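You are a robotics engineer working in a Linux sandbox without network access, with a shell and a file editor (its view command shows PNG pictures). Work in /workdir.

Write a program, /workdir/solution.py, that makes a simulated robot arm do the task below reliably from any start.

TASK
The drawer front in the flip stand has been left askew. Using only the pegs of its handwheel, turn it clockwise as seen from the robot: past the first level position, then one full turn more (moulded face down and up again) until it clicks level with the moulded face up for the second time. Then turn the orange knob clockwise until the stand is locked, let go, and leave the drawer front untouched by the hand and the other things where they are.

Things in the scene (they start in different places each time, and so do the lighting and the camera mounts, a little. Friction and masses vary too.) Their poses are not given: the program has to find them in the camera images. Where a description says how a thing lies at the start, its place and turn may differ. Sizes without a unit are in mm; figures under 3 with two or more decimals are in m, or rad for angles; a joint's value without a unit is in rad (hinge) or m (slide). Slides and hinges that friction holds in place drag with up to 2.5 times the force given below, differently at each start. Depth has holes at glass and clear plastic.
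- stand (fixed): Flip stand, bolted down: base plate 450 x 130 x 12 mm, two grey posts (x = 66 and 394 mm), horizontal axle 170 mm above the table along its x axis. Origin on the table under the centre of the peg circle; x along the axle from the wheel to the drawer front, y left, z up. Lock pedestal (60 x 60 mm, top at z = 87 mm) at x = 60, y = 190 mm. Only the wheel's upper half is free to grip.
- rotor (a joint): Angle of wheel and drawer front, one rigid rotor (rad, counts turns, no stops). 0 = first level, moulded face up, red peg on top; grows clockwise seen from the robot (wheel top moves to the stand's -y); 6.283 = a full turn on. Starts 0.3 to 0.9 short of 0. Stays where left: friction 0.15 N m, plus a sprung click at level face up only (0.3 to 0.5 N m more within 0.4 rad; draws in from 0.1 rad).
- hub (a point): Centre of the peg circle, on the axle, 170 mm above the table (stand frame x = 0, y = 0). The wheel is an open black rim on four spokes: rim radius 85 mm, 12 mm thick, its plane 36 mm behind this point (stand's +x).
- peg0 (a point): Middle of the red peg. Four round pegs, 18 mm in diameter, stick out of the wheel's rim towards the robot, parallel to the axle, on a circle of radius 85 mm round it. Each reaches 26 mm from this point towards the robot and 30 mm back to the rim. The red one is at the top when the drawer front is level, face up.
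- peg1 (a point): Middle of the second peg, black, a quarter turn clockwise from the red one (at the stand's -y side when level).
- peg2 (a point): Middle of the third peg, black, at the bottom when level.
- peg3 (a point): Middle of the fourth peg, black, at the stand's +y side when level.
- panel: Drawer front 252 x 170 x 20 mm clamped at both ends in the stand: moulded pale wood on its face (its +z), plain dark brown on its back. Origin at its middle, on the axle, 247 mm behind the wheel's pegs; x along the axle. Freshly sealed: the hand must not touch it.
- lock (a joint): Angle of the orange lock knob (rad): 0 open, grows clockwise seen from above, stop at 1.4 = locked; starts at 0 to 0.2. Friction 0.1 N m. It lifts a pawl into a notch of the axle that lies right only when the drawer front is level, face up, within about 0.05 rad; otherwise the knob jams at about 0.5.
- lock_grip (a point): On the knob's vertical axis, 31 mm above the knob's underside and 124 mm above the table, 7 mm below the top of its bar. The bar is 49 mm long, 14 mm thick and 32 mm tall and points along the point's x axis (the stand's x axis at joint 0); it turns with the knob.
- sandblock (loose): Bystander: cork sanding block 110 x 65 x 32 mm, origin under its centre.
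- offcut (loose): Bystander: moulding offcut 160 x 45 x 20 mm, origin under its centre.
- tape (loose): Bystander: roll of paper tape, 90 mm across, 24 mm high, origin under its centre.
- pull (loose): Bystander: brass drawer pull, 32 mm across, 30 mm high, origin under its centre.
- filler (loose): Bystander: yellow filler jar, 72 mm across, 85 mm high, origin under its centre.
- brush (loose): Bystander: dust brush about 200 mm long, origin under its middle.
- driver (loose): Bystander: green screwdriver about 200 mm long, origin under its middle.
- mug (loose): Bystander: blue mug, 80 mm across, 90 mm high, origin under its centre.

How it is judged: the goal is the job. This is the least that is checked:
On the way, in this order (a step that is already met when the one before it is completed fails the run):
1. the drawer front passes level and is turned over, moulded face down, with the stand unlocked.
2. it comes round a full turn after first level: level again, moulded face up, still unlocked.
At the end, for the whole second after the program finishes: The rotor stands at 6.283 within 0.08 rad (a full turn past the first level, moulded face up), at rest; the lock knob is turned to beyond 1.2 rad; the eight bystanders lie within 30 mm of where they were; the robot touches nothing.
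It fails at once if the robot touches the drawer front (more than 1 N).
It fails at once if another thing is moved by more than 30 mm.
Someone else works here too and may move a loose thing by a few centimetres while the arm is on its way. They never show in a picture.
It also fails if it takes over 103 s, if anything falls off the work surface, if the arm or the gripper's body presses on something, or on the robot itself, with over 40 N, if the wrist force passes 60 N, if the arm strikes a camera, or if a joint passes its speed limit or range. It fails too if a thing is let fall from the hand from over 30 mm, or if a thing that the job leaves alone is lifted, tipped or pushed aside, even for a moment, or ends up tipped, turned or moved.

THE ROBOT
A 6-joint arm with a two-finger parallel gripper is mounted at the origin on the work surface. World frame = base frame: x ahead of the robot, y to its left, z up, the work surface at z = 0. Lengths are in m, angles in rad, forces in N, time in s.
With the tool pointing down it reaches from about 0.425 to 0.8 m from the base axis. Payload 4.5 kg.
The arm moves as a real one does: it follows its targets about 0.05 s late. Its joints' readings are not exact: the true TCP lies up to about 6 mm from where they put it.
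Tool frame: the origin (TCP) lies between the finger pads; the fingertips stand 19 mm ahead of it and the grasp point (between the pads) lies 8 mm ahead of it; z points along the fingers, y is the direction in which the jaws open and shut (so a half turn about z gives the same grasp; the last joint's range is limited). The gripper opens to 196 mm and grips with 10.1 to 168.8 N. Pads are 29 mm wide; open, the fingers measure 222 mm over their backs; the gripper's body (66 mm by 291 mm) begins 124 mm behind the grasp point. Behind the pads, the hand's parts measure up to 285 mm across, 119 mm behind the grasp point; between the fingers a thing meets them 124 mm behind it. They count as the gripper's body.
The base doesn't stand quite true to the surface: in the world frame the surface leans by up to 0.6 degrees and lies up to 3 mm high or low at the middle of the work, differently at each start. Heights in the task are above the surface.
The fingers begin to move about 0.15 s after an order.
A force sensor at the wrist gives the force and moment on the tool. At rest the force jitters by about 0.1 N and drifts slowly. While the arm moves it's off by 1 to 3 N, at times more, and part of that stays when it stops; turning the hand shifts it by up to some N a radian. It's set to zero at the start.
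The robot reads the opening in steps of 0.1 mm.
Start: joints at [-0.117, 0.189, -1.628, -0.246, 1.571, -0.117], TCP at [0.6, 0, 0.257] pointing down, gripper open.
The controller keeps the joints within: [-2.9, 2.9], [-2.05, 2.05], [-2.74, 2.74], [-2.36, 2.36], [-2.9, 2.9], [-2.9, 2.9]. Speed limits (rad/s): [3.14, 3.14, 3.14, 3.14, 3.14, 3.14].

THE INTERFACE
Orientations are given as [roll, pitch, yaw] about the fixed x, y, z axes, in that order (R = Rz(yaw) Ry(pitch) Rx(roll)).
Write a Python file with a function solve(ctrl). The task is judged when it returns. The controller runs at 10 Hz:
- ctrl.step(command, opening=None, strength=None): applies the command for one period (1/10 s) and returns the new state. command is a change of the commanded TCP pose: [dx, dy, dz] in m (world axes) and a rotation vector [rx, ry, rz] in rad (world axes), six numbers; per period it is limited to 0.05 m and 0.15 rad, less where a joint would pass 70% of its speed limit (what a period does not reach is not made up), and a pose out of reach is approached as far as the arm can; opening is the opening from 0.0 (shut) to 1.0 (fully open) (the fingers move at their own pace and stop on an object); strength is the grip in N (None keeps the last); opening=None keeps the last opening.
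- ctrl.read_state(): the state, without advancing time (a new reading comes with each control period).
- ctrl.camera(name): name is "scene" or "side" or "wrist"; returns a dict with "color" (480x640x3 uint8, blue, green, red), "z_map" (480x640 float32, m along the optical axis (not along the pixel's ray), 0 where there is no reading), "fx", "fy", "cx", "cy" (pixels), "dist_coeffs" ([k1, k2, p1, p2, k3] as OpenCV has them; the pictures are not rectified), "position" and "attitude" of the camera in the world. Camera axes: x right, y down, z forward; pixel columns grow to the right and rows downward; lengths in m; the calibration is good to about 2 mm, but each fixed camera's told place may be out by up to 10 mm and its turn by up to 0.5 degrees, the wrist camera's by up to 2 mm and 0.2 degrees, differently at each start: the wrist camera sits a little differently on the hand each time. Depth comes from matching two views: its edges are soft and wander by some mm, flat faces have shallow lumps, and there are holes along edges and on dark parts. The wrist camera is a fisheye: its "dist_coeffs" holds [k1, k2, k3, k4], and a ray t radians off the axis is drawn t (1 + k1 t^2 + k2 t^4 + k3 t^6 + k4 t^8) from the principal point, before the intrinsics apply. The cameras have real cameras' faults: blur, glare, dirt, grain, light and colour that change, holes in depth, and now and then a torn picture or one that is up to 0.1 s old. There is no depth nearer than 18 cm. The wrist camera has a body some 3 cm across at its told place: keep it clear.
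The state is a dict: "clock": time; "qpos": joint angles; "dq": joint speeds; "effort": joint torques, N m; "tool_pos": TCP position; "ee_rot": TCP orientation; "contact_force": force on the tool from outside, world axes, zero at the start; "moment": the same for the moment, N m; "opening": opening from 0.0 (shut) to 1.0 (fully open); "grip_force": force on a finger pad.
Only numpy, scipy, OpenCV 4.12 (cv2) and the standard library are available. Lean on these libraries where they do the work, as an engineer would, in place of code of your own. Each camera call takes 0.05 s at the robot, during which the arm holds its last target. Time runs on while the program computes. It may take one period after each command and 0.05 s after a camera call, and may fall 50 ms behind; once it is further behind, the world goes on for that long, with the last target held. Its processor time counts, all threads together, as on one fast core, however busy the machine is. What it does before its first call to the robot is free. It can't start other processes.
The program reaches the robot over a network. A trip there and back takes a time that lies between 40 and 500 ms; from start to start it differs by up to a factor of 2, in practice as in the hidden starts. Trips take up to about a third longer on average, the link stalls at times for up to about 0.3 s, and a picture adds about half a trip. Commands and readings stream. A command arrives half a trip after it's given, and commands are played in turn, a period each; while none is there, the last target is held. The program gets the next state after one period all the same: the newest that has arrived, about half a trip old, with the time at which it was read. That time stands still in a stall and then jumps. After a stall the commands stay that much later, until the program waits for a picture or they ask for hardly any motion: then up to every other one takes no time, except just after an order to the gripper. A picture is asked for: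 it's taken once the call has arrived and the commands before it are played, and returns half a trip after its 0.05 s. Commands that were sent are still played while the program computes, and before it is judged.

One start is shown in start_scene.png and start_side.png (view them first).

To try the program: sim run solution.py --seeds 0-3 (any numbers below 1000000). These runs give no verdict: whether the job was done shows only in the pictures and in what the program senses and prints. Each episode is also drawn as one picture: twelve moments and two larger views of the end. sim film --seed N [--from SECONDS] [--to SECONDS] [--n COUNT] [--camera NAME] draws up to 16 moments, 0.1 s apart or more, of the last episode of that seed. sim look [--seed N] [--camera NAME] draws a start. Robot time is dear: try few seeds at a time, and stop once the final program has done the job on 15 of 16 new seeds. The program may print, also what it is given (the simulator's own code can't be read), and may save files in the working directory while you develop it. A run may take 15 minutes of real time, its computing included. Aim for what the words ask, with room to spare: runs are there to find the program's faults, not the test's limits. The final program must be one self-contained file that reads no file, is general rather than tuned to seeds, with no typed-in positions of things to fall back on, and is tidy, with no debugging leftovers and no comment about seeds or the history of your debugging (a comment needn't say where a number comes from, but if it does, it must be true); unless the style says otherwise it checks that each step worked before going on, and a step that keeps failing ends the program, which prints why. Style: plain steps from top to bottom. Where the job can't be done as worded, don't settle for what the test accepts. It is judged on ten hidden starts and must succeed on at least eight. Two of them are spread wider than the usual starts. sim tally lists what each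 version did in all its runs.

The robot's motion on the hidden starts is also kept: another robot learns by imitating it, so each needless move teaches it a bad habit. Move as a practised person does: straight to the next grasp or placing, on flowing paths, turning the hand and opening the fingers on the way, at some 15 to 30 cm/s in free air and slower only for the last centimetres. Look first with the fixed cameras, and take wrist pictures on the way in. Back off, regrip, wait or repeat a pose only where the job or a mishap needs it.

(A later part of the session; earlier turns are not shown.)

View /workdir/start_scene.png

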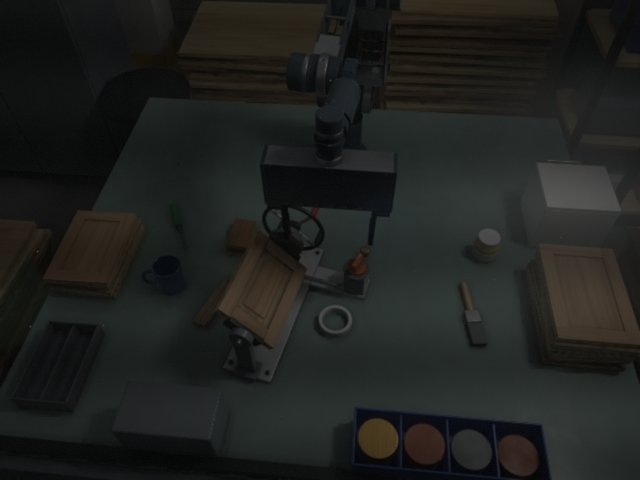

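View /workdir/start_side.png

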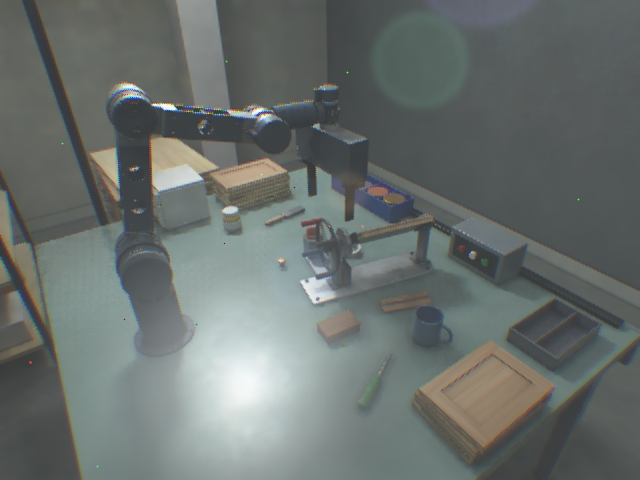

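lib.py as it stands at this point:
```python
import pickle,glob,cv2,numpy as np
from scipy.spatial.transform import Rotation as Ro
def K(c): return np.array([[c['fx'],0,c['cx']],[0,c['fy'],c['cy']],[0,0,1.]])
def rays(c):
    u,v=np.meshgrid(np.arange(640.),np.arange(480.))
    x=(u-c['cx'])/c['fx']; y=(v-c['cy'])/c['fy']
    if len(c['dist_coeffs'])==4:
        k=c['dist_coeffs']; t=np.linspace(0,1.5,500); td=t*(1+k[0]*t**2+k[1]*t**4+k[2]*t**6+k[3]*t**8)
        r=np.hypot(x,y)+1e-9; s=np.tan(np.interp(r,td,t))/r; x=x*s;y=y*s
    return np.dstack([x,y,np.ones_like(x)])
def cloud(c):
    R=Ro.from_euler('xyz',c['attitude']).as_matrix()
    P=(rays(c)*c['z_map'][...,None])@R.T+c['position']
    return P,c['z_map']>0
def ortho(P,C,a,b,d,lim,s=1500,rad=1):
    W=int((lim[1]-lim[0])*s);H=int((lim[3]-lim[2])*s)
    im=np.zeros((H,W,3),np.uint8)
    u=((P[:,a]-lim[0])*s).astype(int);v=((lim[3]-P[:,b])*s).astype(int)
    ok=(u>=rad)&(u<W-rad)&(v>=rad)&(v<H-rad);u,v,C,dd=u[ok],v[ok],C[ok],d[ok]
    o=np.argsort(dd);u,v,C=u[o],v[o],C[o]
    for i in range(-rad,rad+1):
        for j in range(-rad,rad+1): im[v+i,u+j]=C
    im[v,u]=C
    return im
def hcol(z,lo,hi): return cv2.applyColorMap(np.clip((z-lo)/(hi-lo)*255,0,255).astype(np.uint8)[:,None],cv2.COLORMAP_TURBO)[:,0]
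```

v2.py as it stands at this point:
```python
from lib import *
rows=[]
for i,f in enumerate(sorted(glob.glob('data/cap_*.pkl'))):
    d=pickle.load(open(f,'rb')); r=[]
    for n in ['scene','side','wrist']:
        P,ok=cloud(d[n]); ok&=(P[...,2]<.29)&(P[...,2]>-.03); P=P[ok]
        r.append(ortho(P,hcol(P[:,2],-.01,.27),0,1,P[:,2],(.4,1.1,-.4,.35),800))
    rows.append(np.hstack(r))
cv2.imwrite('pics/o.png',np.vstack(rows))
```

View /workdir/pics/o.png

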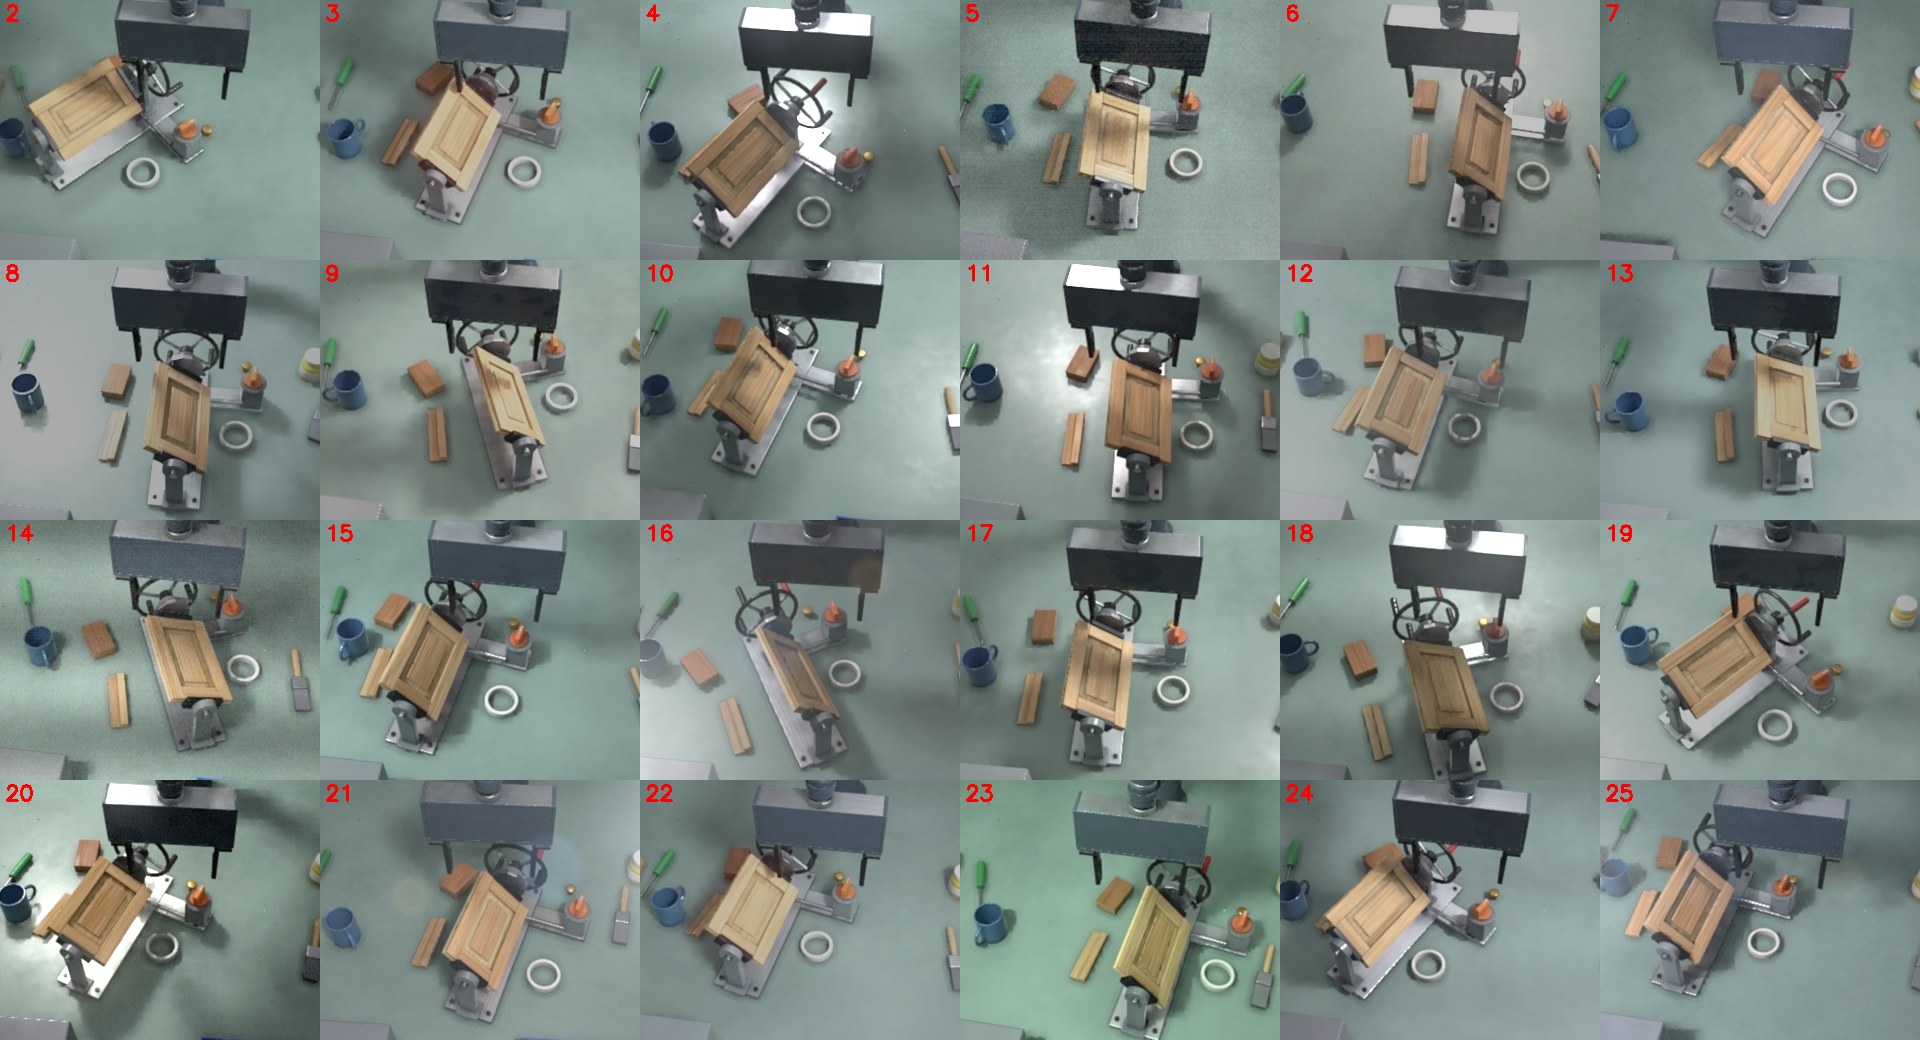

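```bash
cd /workdir; cat > ik.py <<'E'
from lib import *
from scipy.optimize import least_squares
h,a,b,off,c,d=.26441,.37394,.31058,.07006,.22448,.29858
def ik(p,R):
    z=R.apply([0,0,1]); w=p+(-d)*z
    r=np.hypot(*w[:2]); q1=np.arctan2(w[1],w[0])-np.arcsin(off/r)
    M=(Ro.from_euler('z',-q1)*R*(Ro.from_euler('y',np.pi/2)*Ro.from_euler('z',np.pi)).inv())
    ph,q5,q6=M.as_euler('YZX')
    u=np.sqrt(r*r-off*off)-c*np.sin(ph); v=w[2]-h-c*np.cos(ph)
    L=np.hypot(u,v); q3=-np.arccos(np.clip((L*L-a*a-b*b)/(2*a*b),-1,1))
    q2=np.arctan2(u,v)-np.arctan2(b*np.sin(-q3),a+b*np.cos(q3))
    return np.array([q1,q2,q3,ph-q2+q3,q5+np.pi/2,q6]),u,v
if __name__=='__main__':
    D=lambda yaw,tilt=0,pitch=0: Ro.from_euler('z',yaw)*Ro.from_euler('x',tilt)*Ro.from_euler('y',pitch)*Ro.from_euler('x',np.pi)
    print(ik(np.array([.38,.02,.34]),D(-.45,.7)))
    np.set_printoptions(precision=2,suppress=True,linewidth=150)
    for hub,yaw in [((.47,0),0),((.48,.04),-.45),((.47,0),-.85),((.43,.05),-1.1),((.46,-.08),.5),((.42,-.1),.7)]:
        for th in(-np.pi/2,np.pi/2):
          for k in (.35,.5):
            p=np.r_[hub,.17]+Ro.from_euler('z',yaw).apply([0,-.085*np.sin(th),.085*np.cos(th)])
            q,u,v=ik(p,D(yaw,k*th)); print(hub,yaw,round(th,1),k,q,round(u,2),round(v,2))
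E
python3 ik.py
```

View /workdir/pics/film_3_0.png

```text
(array([-0.68873758, -0.57307717, -2.03544635,  0.30503523,  2.2471402 ,
       -0.30807678]), np.float64(0.10599832058455), np.float64(0.347807376919873))
(0.47, 0) 0 -1.6 0.35 [ 0.34  0.11 -2.03 -0.36  1.06  0.39] 0.3 0.21
(0.47, 0) 0 -1.6 0.5 [ 0.44  0.21 -1.9  -0.15  0.87  0.58] 0.34 0.2
(0.47, 0) 0 1.6 0.35 [-0.61  0.09 -1.94 -0.12  2.01 -0.68] 0.31 0.23
(0.47, 0) 0 1.6 0.5 [-0.69  0.21 -1.78  0.14  2.15 -0.86] 0.36 0.24
(0.48, 0.04) -0.45 -1.6 0.35 [ 0.3   0.37 -1.54  0.06  1.18  0.83] 0.43 0.25
(0.48, 0.04) -0.45 -1.6 0.5 [ 0.36  0.55 -1.26  0.4   1.06  0.98] 0.5 0.25
(0.48, 0.04) -0.45 1.6 0.35 [-0.61 -0.17 -2.38 -0.55  2.11 -0.19] 0.19 0.18
(0.48, 0.04) -0.45 1.6 0.5 [-0.74 -0.13 -2.37 -0.39  2.31 -0.4 ] 0.2 0.18
(0.47, 0) -0.85 -1.6 0.35 [ 0.13  0.46 -1.35  0.23  1.28  1.06] 0.47 0.26
(0.47, 0) -0.85 -1.6 0.5 [ 0.18  0.68 -0.97  0.62  1.2   1.17] 0.55 0.26
(0.47, 0) -0.85 1.6 0.35 [-0.72 -0.36 -2.67 -0.81  2.12  0.16] 0.1 0.14
(0.47, 0) -0.85 1.6 0.5 [-0.89 -0.36 -2.74 -0.76  2.36 -0.06] 0.08 0.13
(0.43, 0.05) -1.1 -1.6 0.35 [ 0.14  0.45 -1.33  0.32  1.4   1.28] 0.47 0.27
(0.43, 0.05) -1.1 -1.6 0.5 [ 0.16  0.7  -0.91  0.72  1.35  1.35] 0.55 0.27
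(0.43, 0.05) -1.1 1.6 0.35 [-0.59 -0.78 -2.93 -0.87  2.04  0.58] -0.0 0.1
(0.43, 0.05) -1.1 1.6 0.5 [-0.86 -1.19 -3.01 -0.49  2.33  0.34] -0.05 0.06
(0.46, -0.08) 0.5 -1.6 0.35 [ 0.17 -0.09 -2.63 -1.16  1.05 -0.38] 0.14 0.12
(0.46, -0.08) 0.5 -1.6 0.5 [ 0.32  0.1  -2.71 -1.42  0.8  -0.25] 0.14 0.08
(0.46, -0.08) 0.5 1.6 0.35 [-0.58  0.39 -1.43  0.24  1.82 -1.14] 0.44 0.27
(0.46, -0.08) 0.5 1.6 0.5 [-0.62  0.61 -1.1   0.6   1.89 -1.24] 0.52 0.27
(0.42, -0.1) 0.7 -1.6 0.35 [ 0.05 -0.17 -2.91 -1.53  1.14 -0.72] 0.06 0.08
(0.42, -0.1) 0.7 -1.6 0.5 [ 0.23  1.09 -3.14 -3.09  0.89 -0.62] 0.05 0.02
(0.42, -0.1) 0.7 1.6 0.35 [-0.57  0.39 -1.42  0.29  1.73 -1.31] 0.44 0.27
(0.42, -0.1) 0.7 1.6 0.5 [-0.59  0.62 -1.05  0.66  1.77 -1.37] 0.53 0.27
```

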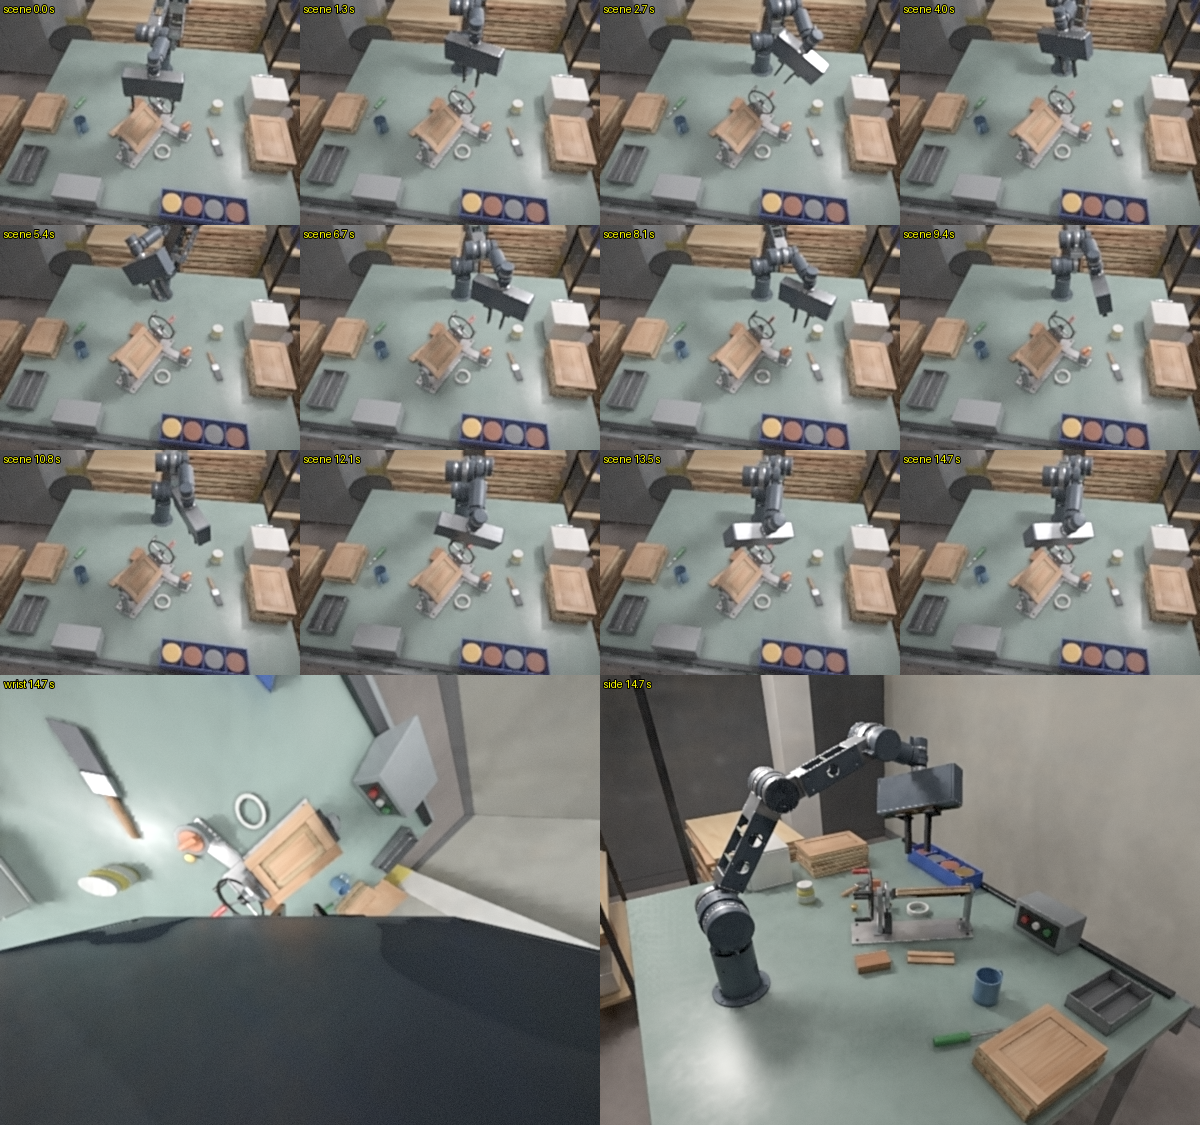

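```bash
cd /workdir; cat > fit.py <<'E'
from lib import *
from scipy.optimize import least_squares
def good(c,step=1):
    z=c['z_map']; k=np.ones((3,3),np.uint8)
    return (z>.18)&(cv2.dilate(z,k)-cv2.erode(z,k)<.04*z)
def plane(P):
    z0=np.median(P[np.abs(P[:,2])<.04,2]); co=np.array([0,0,z0]); A=np.c_[P[:,:2],np.ones(len(P))]
    for t in(.015,.008,.004,.004):
        m=np.abs(A@co-P[:,2])<t; co=np.linalg.lstsq(A[m],P[m,2],rcond=None)[0]
    return co
def box(p,c,h):
    q=np.abs(p-c)-h; return np.linalg.norm(np.maximum(q,0),axis=1)+np.minimum(q.max(1),0)
def cyl(r,l):
    return np.hypot(np.maximum(r,0),np.maximum(l,0))+np.minimum(np.maximum(r,l),0)
def local(P,v):
    p=Ro.from_euler('z',-v[2]).apply(P-[v[0],v[1],v[4]]); return p,Ro.from_euler('x',-v[3]).apply(p-[0,0,.17])
def sdf(P,v):
    p,r=local(P,v); a,b=np.abs(r[:,1]),np.abs(r[:,2])
    pegs=cyl(np.hypot(np.maximum(a,b)-.085,np.minimum(a,b))-.009,np.abs(r[:,0]-.002)-.028)
    rim=np.hypot(np.hypot(a,b)-.085,r[:,0]-.036)-.006
    return np.stack([pegs,rim,box(r,[.247,0,0],[.126,.085,.01]),box(p,[.06,.19,.115],[.0245,.008,.016])])
if __name__=='__main__':
    log,pics=pickle.load(open('data/ex.pkl','rb')); al=[];ar=[];ac=[]
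    for c in pics[:6]:
        P,ok=cloud(c); ok=good(c); P=P[ok];C=c['color'][ok]
        co=plane(P[np.hypot(P[:,0]-.6,P[:,1])<.45]); P[:,2]-=P[:,:2]@co[:2]+co[2]
        v=np.array([.45,.05,-.45,-.55,0])
        Q=P[P[:,2]>.09][::3]
        for t in(.03,.015,.008,.005):
            q=Q[np.abs(sdf(Q,v).min(0))<t]
            v=least_squares(lambda v:sdf(q,v).min(0),v,loss='cauchy',f_scale=t/3,x_scale=[1,1,5,10,1]).x
        print(np.round(v,4),np.round(co,4),co@[v[0],v[1],1])
        p,r=local(P,v);al.append(p);ar.append(r);ac.append(C)
    sel=[0,1,3,4]
    p,r,C=[np.vstack([a[i] for i in sel]) for a in(al,ar,ac)]
    def grid(im,lim,s):
        for x in np.arange(np.ceil(lim[0]*100),lim[1]*100): im[:,int((x/100-lim[0])*s)]|=40 if x%5 else 100
        for y in np.arange(np.ceil(lim[2]*100)+1,lim[3]*100): im[int((lim[3]-y/100)*s)]|=40 if y%5 else 100
        return im
    def O(p,C,a,b,lim,m,s=4000): return grid(ortho(p[m],C[m],a,b,p[m,2],lim,s,0),lim,s)
    r1=O(r,C,0,2,(-.05,.45,-.03,.11),(np.abs(r[:,1])<.01))
    r2=np.hstack([O(r,C,1,2,(-.125,.125,-.11,.11),(np.abs(r[:,0]-.24)<.04)|(np.abs(r[:,0])<.02)),O(p,C,1,2,(.0,.25,-.01,.21),np.abs(p[:,0]-.06)<.015)])
    m=(p[:,2]>.06)&(p[:,2]<.28); r3=ortho(r[m],hcol(r[m,2],-.005,.02),0,1,r[m,2],(-.05,.45,-.1,.1),4000,2)
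    cv2.imwrite('pics/o.png',np.vstack([r1[:,:1995],r2[:,:1995],r3[:,:1995]]))
    print([(round(s['clock'],2),round(s['opening'],3)) for s in log[3:22]])
E
python3 fit.py
```

View /workdir/pics/o.png

```text
[ 0.452   0.0502 -0.4616 -0.6061 -0.001 ] [0.0071 0.0047 0.0041] 0.0074961557643018345
[ 0.4532  0.0511 -0.4594 -0.6045 -0.0009] [0.0078 0.0065 0.0045] 0.00835848676563624
[ 0.4505  0.0486 -0.4589 -0.6163 -0.0015] [0.0037 0.0007 0.0026] 0.004269373214656112
[ 0.4511  0.0515 -0.4627 -0.6011 -0.0008] [0.0072 0.0061 0.0034] 0.0069904253478790005
[ 4.516e-01  5.000e-02 -4.539e-01 -6.078e-01 -6.000e-04] [0.0075 0.0069 0.0033] 0.007083772132814638
[ 0.4521  0.053  -0.4764 -0.5874 -0.0009] [0.0081 0.0047 0.0038] 0.007662696459909216
[(0.36, 1.0), (0.45, 1.0), (0.55, 1.0), (0.66, 0.987), (0.72, 0.938), (0.86, 0.785), (0.95, 0.682), (1.07, 0.55), (1.16, 0.447), (1.26, 0.337), (1.36, 0.305), (1.46, 0.301), (1.56, 0.3), (1.66, 0.3), (1.97, 0.3), (2.07, 0.3), (2.17, 0.3), (2.27, 0.3), (2.37, 0.3)]
```

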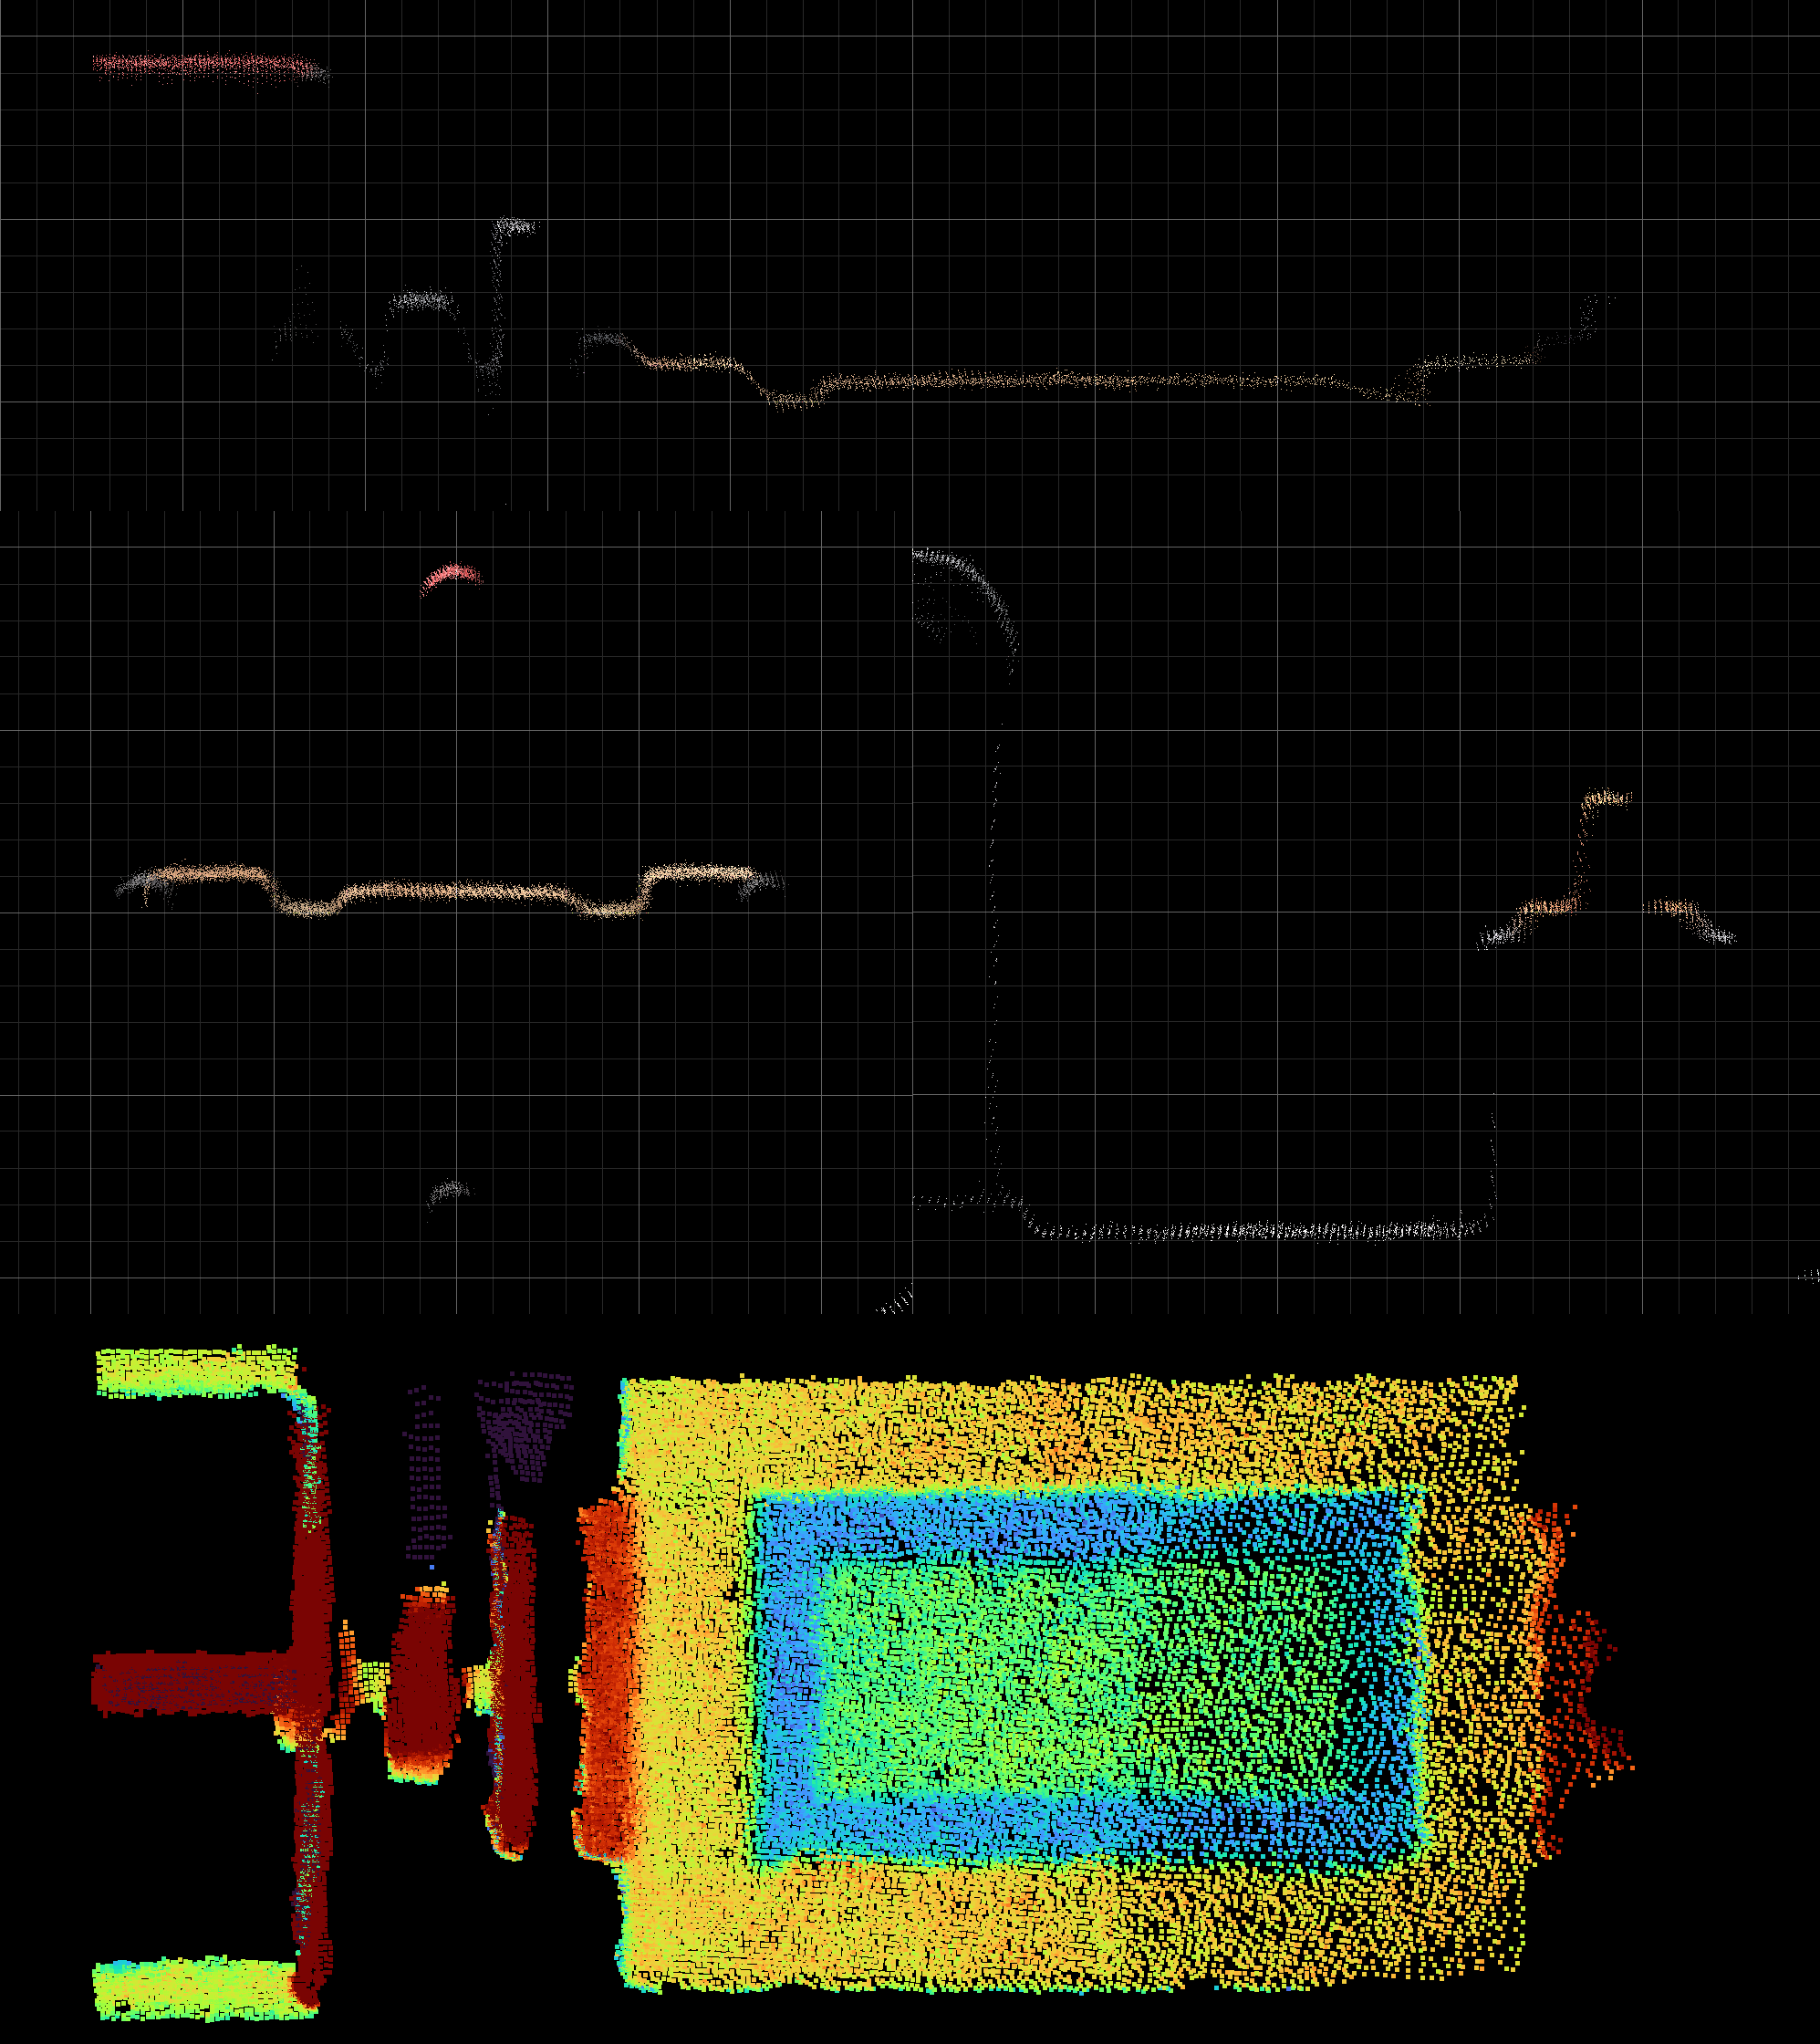

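```bash
cd /workdir; cat > solution.py <<'E'
"""Turn the drawer front in the flip stand a full turn past level, then lock the stand.

The stand is found by fitting its shape to depth pictures. The wheel is turned in
quarter-turn strokes across its top, one peg after the other, and the knob is turned
to its stop once a wrist picture has shown the drawer front level.
"""
from dataclasses import dataclass, replace

import cv2
import numpy as np
from scipy import ndimage
from scipy.interpolate import BPoly
from scipy.optimize import least_squares
from scipy.spatial.transform import Rotation, Slerp

# The stand, in its own frame (m, rad).
HUB = np.array([0.0, 0.0, 0.170])
PEG_CIRCLE = 0.085
PEG_DIAMETER = 0.018
PANEL_X = 0.247
KNOB = np.array([0.060, 0.190, 0.124])
BAR_THICKNESS = 0.014
LOCK_STOP = 1.4
QUARTER = np.pi / 2
FULL_TURN = 2 * np.pi
LEVEL_TOLERANCE = 0.035

# The hand and how it moves (m, rad, s, N).
PERIOD = 0.1
FULL_OPENING = 0.196
OPEN = 0.056
PEG_GRIP = 15.0
KNOB_GRIP = 20.0
FORCE_LIMIT = 35.0
FREE_SPEED = 0.26
STROKE_SPEED = 0.16
TURN_SPEED = 1.1
RAMP_TIME = 0.35
LIFT = 0.075
KNOB_LEAN = 0.09  # away from the wheel, so that the wide gripper body clears the rim
TRIES = 3
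DOWN = Rotation.from_euler("x", np.pi)


class Failure(Exception):
    """The job can't go on; the text says why."""


@dataclass
class Pose:
    pos: np.ndarray
    rot: Rotation

    def moved(self, offset):
        """This pose shifted along its own axes."""
        return Pose(self.pos + self.rot.apply(offset), self.rot)


@dataclass
class Stand:
    origin: np.ndarray
    rot: Rotation
    rotor: float
    lock: float

    def local(self, points):
        return (points - self.origin) @ self.rot.as_matrix()


# ---------------------------------------------------------------- seeing

def box(p, centre, half):
    """Signed distance of points (3 x n) from a box."""
    q = np.abs(p - np.array(centre)[:, None]) - np.array(half)[:, None]
    return np.sqrt((np.maximum(q, 0) ** 2).sum(0)) + np.minimum(q.max(0), 0)


def cylinder(radial, axial, radius, half_length):
    """Signed distance from a cylinder, given the offsets from its axis and its middle."""
    r, a = radial - radius, np.abs(axial) - half_length
    return np.hypot(np.maximum(r, 0), np.maximum(a, 0)) + np.minimum(np.maximum(r, a), 0)


def stand_distance(stand, points):
    """Signed distance of world points from the stand's upper parts."""
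    p = stand.local(points).T
    r = Rotation.from_euler("x", -stand.rotor).as_matrix() @ (p - HUB[:, None])
    k = Rotation.from_euler("z", stand.lock).as_matrix() @ (p - KNOB[:, None])
    from_axle, from_knob = np.hypot(r[1], r[2]), np.hypot(k[0], k[1])
    y, z = np.abs(r[1]), np.abs(r[2])
    from_peg = np.hypot(np.maximum(y, z) - PEG_CIRCLE, np.minimum(y, z))
    board = box(r, (PANEL_X, 0, 0), (0.126, 0.085, 0.010))
    recess = box(r, (PANEL_X, 0, 0.020), (0.093, 0.051, 0.020))
    return np.min([
        np.maximum(board, -recess),                                # drawer front
        box(r, (PANEL_X, 0, 0), (0.073, 0.032, 0.005)),            # its raised middle
        cylinder(from_peg, r[0] - 0.002, PEG_DIAMETER / 2, 0.028),  # pegs
        np.hypot(from_axle - PEG_CIRCLE, r[0] - 0.036) - 0.006,    # rim
        cylinder(from_axle, r[0] - 0.066, 0.028, 0.010),           # head of the near post
        cylinder(from_axle, r[0] - 0.394, 0.028, 0.010),           # head of the far post
        cylinder(from_axle, r[0] - 0.092, 0.048, 0.006),           # notched disc
        box(k, (0, 0, -0.009), (0.0245, BAR_THICKNESS / 2, 0.016)),  # knob's bar
        cylinder(from_knob, k[2] + 0.027, 0.024, 0.004),           # knob's foot
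        cylinder(from_knob, k[2] + 0.034, 0.037, 0.003),           # dial under the knob
    ], axis=0)


def point_cloud(picture):
    """World points and their colours, without the smeared depth along edges."""
    depth = picture["z_map"]
    spread = cv2.morphologyEx(depth, cv2.MORPH_GRADIENT, np.ones((3, 3), np.uint8))
    rows, cols = 2 * np.array(np.nonzero(((depth > 0) & (spread < 0.04 * depth))[::2, ::2]))
    pixels = np.stack([cols, rows], axis=1).astype(float)[:, None]
    matrix = np.array([[picture["fx"], 0, picture["cx"]], [0, picture["fy"], picture["cy"]], [0, 0, 1]])
    coeffs = np.asarray(picture["dist_coeffs"], float)
    undistort = cv2.fisheye.undistortPoints if len(coeffs) == 4 else cv2.undistortPoints
    if len(pixels) < 1000:
        return np.empty((0, 3)), np.empty((0, 3))
    rays = np.c_[undistort(pixels, matrix, coeffs)[:, 0], np.ones(len(pixels))]
    points = Rotation.from_euler("xyz", picture["attitude"]).apply(rays * depth[rows, cols, None])
    points += picture["position"]
    in_reach = (np.hypot(points[:, 0], points[:, 1]) < 1.1) & (np.abs(points[:, 2] - 0.12) < 0.17)
    return points[in_reach], picture["color"][rows, cols][in_reach]


def thinned(points, count):
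    return points[::max(1, len(points) // count)]


def fit_table(points):
    """The table's plane z = a x + b y + c as (a, b, c), or None if too little of it shows."""
    points = thinned(points[np.abs(points[:, 2]) < 0.04], 3000)
    if len(points) < 300:
        return None
    terms = np.c_[points[:, :2], np.ones(len(points))]
    plane = np.array([0, 0, np.median(points[:, 2])])
    for gate in (0.015, 0.008, 0.004):
        near = np.abs(terms @ plane - points[:, 2]) < gate
        plane = np.linalg.lstsq(terms[near], points[near, 2], rcond=None)[0]
    return plane


def heights(points, plane):
    return points[:, 2] - points[:, :2] @ plane[:2] - plane[2]


def on_table(stand, plane):
    """The stand set upright on the given plane."""
    up = np.array([-plane[0], -plane[1], 1.0])
    rot, _ = Rotation.align_vectors([up, stand.rot.apply([1, 0, 0])], [[0, 0, 1], [1, 0, 0]], [np.inf, 1])
    return replace(stand, origin=stand.origin - [0, 0, heights(stand.origin[None], plane)[0]], rot=rot)


def adjusted(stand, change):
    """The stand after a change of (x, y, z, yaw, rotor, lock) in its own frame."""
    return Stand(stand.origin + stand.rot.apply(change[:3]), stand.rot * Rotation.from_euler("z", change[3]),
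                 stand.rotor + change[4], stand.lock + change[5])


def fit_stand(stand, points, gates):
    """Draw the stand onto the points, taking in only those within each gate in turn."""
    for gate in gates:
        near = points[np.abs(stand_distance(stand, points)) < gate]

        def residuals(change):
            # The small pull towards no change steadies what the picture doesn't show.
            return np.r_[stand_distance(adjusted(stand, change), near), 0.005 * change]

        fit = least_squares(residuals, np.zeros(6), loss="cauchy", f_scale=gate / 3,
                            x_scale=[0.01, 0.01, 0.01, 0.05, 0.1, 0.3], ftol=3e-3, max_nfev=8)
        stand = adjusted(stand, fit.x)
    return stand


def support(stand, points, gate):
    """How many of the points lie on the stand."""
    return np.count_nonzero(np.abs(stand_distance(stand, points)) < gate)


def search_stand(picture):
    """The stand's rough pose from a fixed camera's picture, or None."""
    points, _ = point_cloud(picture)
    plane = fit_table(points)
    if plane is None:
        return None
    points[:, 2] = heights(points, plane)
    points = points[(points[:, 2] > 0.085) & (points[:, 2] < 0.235)]

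    # Among the things at the axle's height, the drawer front is the large sloping one.
    tall = points[points[:, 2] > 0.14]
    cells = tuple(np.floor((tall[:, :2] + 1.1) / 0.015).astype(int).T)
    grid = np.zeros((150, 150), bool)
    grid[cells] = True
    labels = ndimage.label(grid, np.ones((3, 3)))[0][cells]
    found, most = None, 80
    for label in np.nonzero(np.bincount(labels) > most)[0]:
        blob = tall[labels == label]
        centre = np.median(blob, axis=0)
        axle = np.linalg.eigh(np.cov(blob[:, :2].T))[1][:, 1]
        axle *= np.sign(axle @ centre[:2])
        rot = Rotation.from_euler("z", np.arctan2(axle[1], axle[0]))
        guess = Stand(np.r_[centre[:2] - PANEL_X * axle, 0], rot, rotor=-0.6, lock=0.1)
        around = points[np.linalg.norm(points - centre, axis=1) < 0.35]
        if support(guess, blob, 0.03) < 0.6 * len(blob):
            continue
        stand = fit_stand(guess, thinned(around, 600), (0.05, 0.02, 0.01))
        count = support(stand, blob, 0.006)
        if count > most and -1.15 < stand.rotor < -0.15:
            found, most = stand, count
    return found and on_table(found, np.zeros(3))


def measure_stand(picture, guesses):
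    """The stand's exact pose from a wrist picture, or None if the picture doesn't bear it out."""
    points, colours = point_cloud(picture)
    plane = fit_table(points)
    if plane is None:
        return None
    guesses = [on_table(guess, plane) for guess in guesses]
    middle = guesses[0].local(points) - [0.19, 0.06, 0.18]
    around = np.all(np.abs(middle) < [0.27, 0.19, 0.095], axis=1)
    points, colours = points[around], colours[around]
    if len(points) < 500:
        return None
    few = thinned(points, 400)
    stand = max((fit_stand(guess, few, (0.03, 0.01)) for guess in guesses),
                key=lambda fitted: support(fitted, few, 0.003))
    stand = fit_stand(stand, thinned(points, 1500), (0.004,))
    if support(stand, points, 0.003) < 0.6 * len(points):
        return None

    # The red peg must be where the fit puts it, whenever it is in plain view.
    peg = Rotation.from_euler("x", -stand.rotor).apply(stand.local(points) - HUB) - [0, 0, PEG_CIRCLE]
    on_peg = (np.abs(peg[:, 0]) < 0.022) & (np.hypot(peg[:, 1], peg[:, 2]) < 0.012)
    if np.cos(stand.rotor) > 0.5:
        blue, green, red = colours[on_peg].sum(axis=0, dtype=float)
        if on_peg.sum() < 10 or red < 1.15 * max(blue, green):
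            return None
    return stand


def look(arm, guesses):
    """Measure the stand from where the hand is; a bad picture is taken again."""
    for _ in range(TRIES):
        stand = measure_stand(arm.picture("wrist"), guesses)
        if stand:
            return stand
        along_axle = [[dx, 0, 0, 0, 0, 0] for dx in (0, -0.025, 0.025)]
        guesses = [adjusted(guess, shift) for guess in guesses[:3] for shift in along_axle]
    raise Failure("the wrist pictures don't show the stand as expected")


# ---------------------------------------------------------------- where the hand goes

def slant(stand):
    """How far the strokes are shifted to the side of the wheel that is further from the robot."""
    axle, out = stand.rot.apply([1, 0, 0]), stand.origin
    return 0.22 * np.arctan2(out[0] * axle[1] - out[1] * axle[0], out[:2] @ axle[:2])


def peg_pose(stand, angle):
    """The hand on a peg that stands `angle` clockwise from the top (one angle or many).

    The hand tilts half as far as the peg travels: the pads then push the peg along its
    circle while it turns between them, and the elbow needn't fold up near the base.
    """
    peg = HUB + [-0.004, 0, 0] + Rotation.from_euler("x", angle).apply([0, 0, PEG_CIRCLE])
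    rot = stand.rot * Rotation.from_euler("x", angle / 2 + slant(stand)) * DOWN
    return Pose(stand.origin + stand.rot.apply(peg), rot).moved([0, 0, -0.005])


def knob_pose(stand, lock):
    """The hand on the knob's bar at the knob angle `lock` (one angle or many)."""
    rot = stand.rot * Rotation.from_euler("z", -lock) * Rotation.from_euler("x", -KNOB_LEAN) * DOWN
    return Pose(stand.origin + stand.rot.apply(KNOB), rot).moved([0, 0, -0.008])


def viewpoint(grasp):
    """On the way in to a grasp, where the wrist camera sees it past the gripper's body."""
    return grasp.moved([-0.012, 0, -0.060])


def curve(start, end, rise, fall):
    """A smooth path that leaves `start` and meets `end` along the fingers' direction."""
    s = np.linspace(0, 1, 80)
    lifted, above = start.moved([0, 0, -rise]).pos, end.moved([0, 0, -fall]).pos
    controls = np.array([start.pos, lifted, lifted, above, above, end.pos])
    turn = Slerp([0, 1], Rotation.concatenate([start.rot, end.rot]))
    return Pose(BPoly(controls[:, None], [0, 1])(s), turn(s * s * (3 - 2 * s)))


# ---------------------------------------------------------------- moving

class Arm:
    """Streams paths and gripper orders to the controller and keeps the commanded pose."""

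    def __init__(self, ctrl):
        self.ctrl = ctrl
        self.state = ctrl.read_state()
        self.pose = self.measured_pose()

    def measured_pose(self):
        return Pose(np.array(self.state["tool_pos"]), Rotation.from_euler("xyz", self.state["ee_rot"]))

    def gap(self):
        return self.state["opening"] * FULL_OPENING

    def step(self, pose, gap=None, strength=None):
        command = np.r_[pose.pos - self.pose.pos, (pose.rot * self.pose.rot.inv()).as_rotvec()]
        self.state = self.ctrl.step(command, None if gap is None else gap / FULL_OPENING, strength)
        self.pose = pose

    def picture(self, camera):
        picture = self.ctrl.camera(camera)
        self.state = self.ctrl.read_state()
        return picture

    def follow(self, path, speed, gap=None, strength=None, at=0, go_on=lambda: True):
        """Follow a path with eased ends, ordering the gripper to `gap` at step `at`.

        Returns False, where it has got to, as soon as `go_on` no longer holds.
        """
        travel = np.linalg.norm(np.diff(path.pos, axis=0), axis=1) / speed
        turn = (path.rot[1:] * path.rot[:-1].inv()).magnitude() / TURN_SPEED
        times = np.r_[0, np.cumsum(np.maximum(travel, turn) + 1e-6)]
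        count = int(np.ceil((times[-1] + RAMP_TIME) / PERIOD))
        middles = (np.arange(count) + 0.5) * PERIOD
        pace = np.minimum(1, np.minimum(middles, middles[::-1]) / RAMP_TIME)
        due = np.minimum(np.cumsum(pace) / pace.sum(), 1) * times[-1]
        rots = Slerp(times, path.rot)(due)
        places = np.stack([np.interp(due, times, axis) for axis in path.pos.T], axis=1)
        for i in range(count):
            order = (gap, strength) if i == at % count else ()
            self.step(Pose(places[i], rots[i]), *order)
            if not go_on():
                return False
        return True

    def unloaded(self):
        return np.linalg.norm(self.state["contact_force"]) < FORCE_LIMIT

    def holds(self, width):
        return abs(self.gap() - width) < 0.005

    def move(self, end, rise, fall, **order):
        """Move through free air."""
        if not self.follow(curve(self.pose, end, rise, fall), FREE_SPEED, go_on=self.unloaded, **order):
            raise Failure("the hand ran into something")

    def grip(self, grasp, rise, fall, width, strength):
        """Move to a grasp, closing on arrival. True if a thing of this width is held."""
        self.move(grasp, rise, fall, gap=0.0, strength=strength, at=-2)
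        for _ in range(20):
            self.step(self.pose)
            if self.state["grip_force"] > 0.4 * strength or self.gap() < width / 2:
                break
        return self.holds(width)

    def release(self, width):
        self.step(self.pose, OPEN)
        for _ in range(20):
            if self.gap() > width + 0.003 and self.state["grip_force"] < 2:
                return
            self.step(self.pose)
        raise Failure("the gripper doesn't open")


# ---------------------------------------------------------------- the job

def find_stand(arm):
    for camera in ("scene", "scene", "side", "scene"):
        stand = search_stand(arm.picture(camera))
        if stand:
            return stand
    raise Failure("the fixed cameras don't show the stand")


def next_stroke(stand):
    """Where the next peg stands, clockwise from the top, and how far to take it."""
    end = QUARTER / 2 + slant(stand)
    if stand.rotor < 0 or stand.rotor > FULL_TURN + end - QUARTER - 0.2:
        start = (stand.rotor + np.pi) % FULL_TURN - np.pi  # the red peg
    else:
        start = (stand.rotor - end + 0.2) % QUARTER + end - QUARTER - 0.2
    return start, min(end, start + FULL_TURN - stand.rotor)


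def turn_wheel(arm, stand, rise):
    """Turn the rotor, peg by peg, to a full turn. `rise` is the lift on the way to the first peg."""
    mishaps = 0
    while abs(stand.rotor - FULL_TURN) > 1e-6:
        start, end = next_stroke(stand)
        turned = (arm.grip(peg_pose(stand, start), rise, LIFT if rise else 0.02, PEG_DIAMETER, PEG_GRIP)
                  and arm.follow(peg_pose(stand, np.linspace(start, end, 60)), STROKE_SPEED,
                                 go_on=lambda: arm.holds(PEG_DIAMETER) and arm.unloaded()))
        arm.release(PEG_DIAMETER)
        if turned:
            stand, rise = replace(stand, rotor=stand.rotor + end - start), LIFT
            continue
        mishaps += 1
        if mishaps == TRIES:
            raise Failure("the hand keeps missing or losing the peg")
        print("Missed or lost the peg; looking again.")
        arm.move(viewpoint(arm.pose), 0.03, 0)
        stand = look(arm, [replace(stand, rotor=stand.rotor + share * (end - start)) for share in (0, 0.5, 1)])
        rise = 0.02
    return stand


def turn_knob(arm, stand):
    """From above the knob, turn it to its stop and lift off. True if it went all the way."""
    turned = (arm.grip(knob_pose(stand, stand.lock), 0, 0.02, BAR_THICKNESS + 0.001, KNOB_GRIP)
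              and arm.follow(knob_pose(stand, np.linspace(stand.lock, LOCK_STOP, 60)), STROKE_SPEED,
                             go_on=lambda: arm.holds(BAR_THICKNESS + 0.001) and arm.unloaded()))
    arm.release(BAR_THICKNESS + 0.001)
    arm.move(arm.pose.moved([0, 0, -0.06]), 0, 0)
    return turned


def solve(ctrl):
    arm = Arm(ctrl)
    try:
        # 1. Find the stand with a fixed camera.
        stand = find_stand(arm)

        # 2. Rise clear of the drawer front, swing over to the red peg and measure from there.
        arm.move(viewpoint(peg_pose(stand, stand.rotor)), 0.09, 0.03, gap=OPEN, at=3)
        stand = look(arm, [stand])
        print(f"The drawer front starts at {stand.rotor:.2f} rad.")

        # 3. Turn the wheel past the first level and a full turn on.
        stand = turn_wheel(arm, stand, rise=0)

        for _ in range(TRIES):
            # 4. Go over to the knob and check from there that the drawer front is level.
            arm.move(viewpoint(knob_pose(stand, stand.lock)), LIFT, 0.06)
            stand = look(arm, [stand])
            if abs(stand.rotor - FULL_TURN) > LEVEL_TOLERANCE:
                print(f"The drawer front is {stand.rotor - FULL_TURN:+.3f} rad off level; correcting.")
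                stand = turn_wheel(arm, stand, rise=0.14)
                continue

            # 5. Lock the stand and let go.
            if turn_knob(arm, stand):
                print(f"Locked, with the drawer front {stand.rotor - FULL_TURN:+.3f} rad from level.")
                return
            print("The knob didn't turn to its stop; looking again.")
        raise Failure("the stand can't be levelled and locked")
    except Failure as failure:
        print(f"Stopped: {failure}.")
E
cat > t1.py <<'E'
from lib import *
import solution as S, time
from solution import *
np.set_printoptions(precision=4,suppress=True,linewidth=150)
def show(s): return None if s is None else np.r_[s.origin,s.rot.as_euler('xyz')[2],s.rotor,s.lock]
if __name__=='__main__':
  for f in sorted(glob.glob('data/cap_*.pkl')):
    d=pickle.load(open(f,'rb'))
    for n in('side','scene'):
        t=time.process_time(); s=search_stand(d[n]); print(n,show(s),time.process_time()-t)
  d=pickle.load(open(sorted(glob.glob('data/cap_*.pkl'))[0],'rb'));s=search_stand(d['scene'])
  log,pics=pickle.load(open('data/ex.pkl','rb'))
  for c in pics:
    t=time.process_time(); m=measure_stand(c,[s]); print(show(m),time.process_time()-t)
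  rng=np.random.default_rng(0); ref=measure_stand(pics[1],[s])
  for i in range(25):
    ch=rng.uniform(-1,1,6)*[.03,.03,0,.1,.12,.1]; m=measure_stand(pics[1],[adjusted(ref,ch)]); print(ch,None if m is None else show(m)-show(ref))
E
OMP_NUM_THREADS=1 OPENBLAS_NUM_THREADS=1 python3 t1.py
```

```text
side None 0.17099590900000017
scene [ 0.4463  0.0551  0.     -0.4729 -0.5965  0.6   ] 0.27843982600000006
side None 0.17621091700000013
scene [ 0.5039  0.0126  0.      0.4343 -0.7446  0.2364] 0.351235156
[ 0.4528  0.0513  0.0068 -0.4585 -0.6068  0.1117] 0.29046822100000025
[ 0.4546  0.0523  0.0078 -0.4563 -0.606   0.8326] 0.1262519830000004
[ 0.4509  0.0495  0.0034 -0.458  -0.6087  0.1962] 0.0826527239999999
[ 0.4537  0.0513  0.0065 -0.4557 -0.6083  0.3944] 0.11032481600000033
[ 0.4534  0.0511  0.0068 -0.4527 -0.6138  0.056 ] 0.09764381300000036
[ 0.4533  0.0529  0.0074 -0.4588 -0.6073  0.1681] 0.11282012799999919
[ 0.4557  0.0503  0.0077 -0.4575 -0.6079  0.4542] 0.08277307799999978
[ 0.0082 -0.0138 -0.     -0.0967  0.0752  0.0826] [ 0.     -0.      0.     -0.     -0.      0.1585]
[ 0.0064  0.0138  0.      0.087   0.0758 -0.0995] None
[ 0.0214 -0.028   0.     -0.0649  0.0872  0.0083] [ 0.      0.0001 -0.     -0.0001 -0.0003 -0.9078]
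[-0.012  -0.0046 -0.     -0.0751  0.0409  0.0294] [ 0.      0.      0.     -0.     -0.      0.1539]
[ 0.0069 -0.007   0.      0.0962  0.0445  0.0301] [-0.     -0.     -0.      0.0001  0.     -0.3256]
[ 0.0113 -0.0067 -0.      0.0443  0.0061 -0.038 ] [-0.      0.     -0.      0.     -0.     -0.3587]
[-0.0008  0.0234  0.     -0.0284  0.0172 -0.0356] None
[ 0.0057 -0.0097 -0.      0.0781 -0.0655  0.0246] [-0.     -0.     -0.      0.0001 -0.     -0.6757]
[-0.025   0.02    0.     -0.0521  0.0904 -0.0883] None
[-0.0098 -0.021  -0.      0.0593 -0.0646 -0.0896] [ 0.     0.     0.    -0.    -0.     0.154]
[-0.0057 -0.0181 -0.      0.0161 -0.0483  0.0344] [ 0.      0.      0.     -0.     -0.      0.1575]
[-0.018   0.0265 -0.     -0.0789  0.031   0.0854] [-0.      0.     -0.      0.0001  0.     -0.7341]
[-0.0036  0.0273 -0.     -0.015   0.0289  0.099 ] None
[ 0.0269 -0.0024  0.     -0.0005  0.007   0.0572] [-0.      0.     -0.     -0.     -0.     -0.1479]
[-0.0051  0.0141  0.      0.0864 -0.0924  0.0458] None
[ 0.0256  0.0281 -0.      0.0727  0.1155  0.0914] None
[-0.0211  0.0284  0.      0.0645 -0.0048 -0.0535] None
[ 0.0181  0.0254 -0.      0.0078 -0.0137  0.0862] None
[-0.0276  0.0139  0.     -0.0943  0.0526 -0.0968] [ 0.      0.      0.     -0.     -0.      0.1554]
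[ 0.0155  0.0008  0.     -0.0868  0.0819 -0.0867] [ 0.      0.     -0.      0.0001  0.     -0.7383]
[-0.0093 -0.0042  0.      0.0124 -0.0579 -0.0517] [ 0.      0.      0.     -0.     -0.      0.1543]
[ 0.0233 -0.0164 -0.     -0.0423  0.0207  0.0108] [ 0.      0.     -0.     -0.      0.     -0.6044]
[ 0.0186  0.0036 -0.     -0.0174  0.0763  0.0253] [ 0.     -0.      0.     -0.     -0.      0.1586]
[ 0.0275 -0.0078  0.      0.0188  0.0836 -0.0709] [ 0.0001  0.0001 -0.     -0.0002  0.     -0.0301]
[-0.0056  0.0246 -0.      0.0645 -0.0203  0.066 ] None
```

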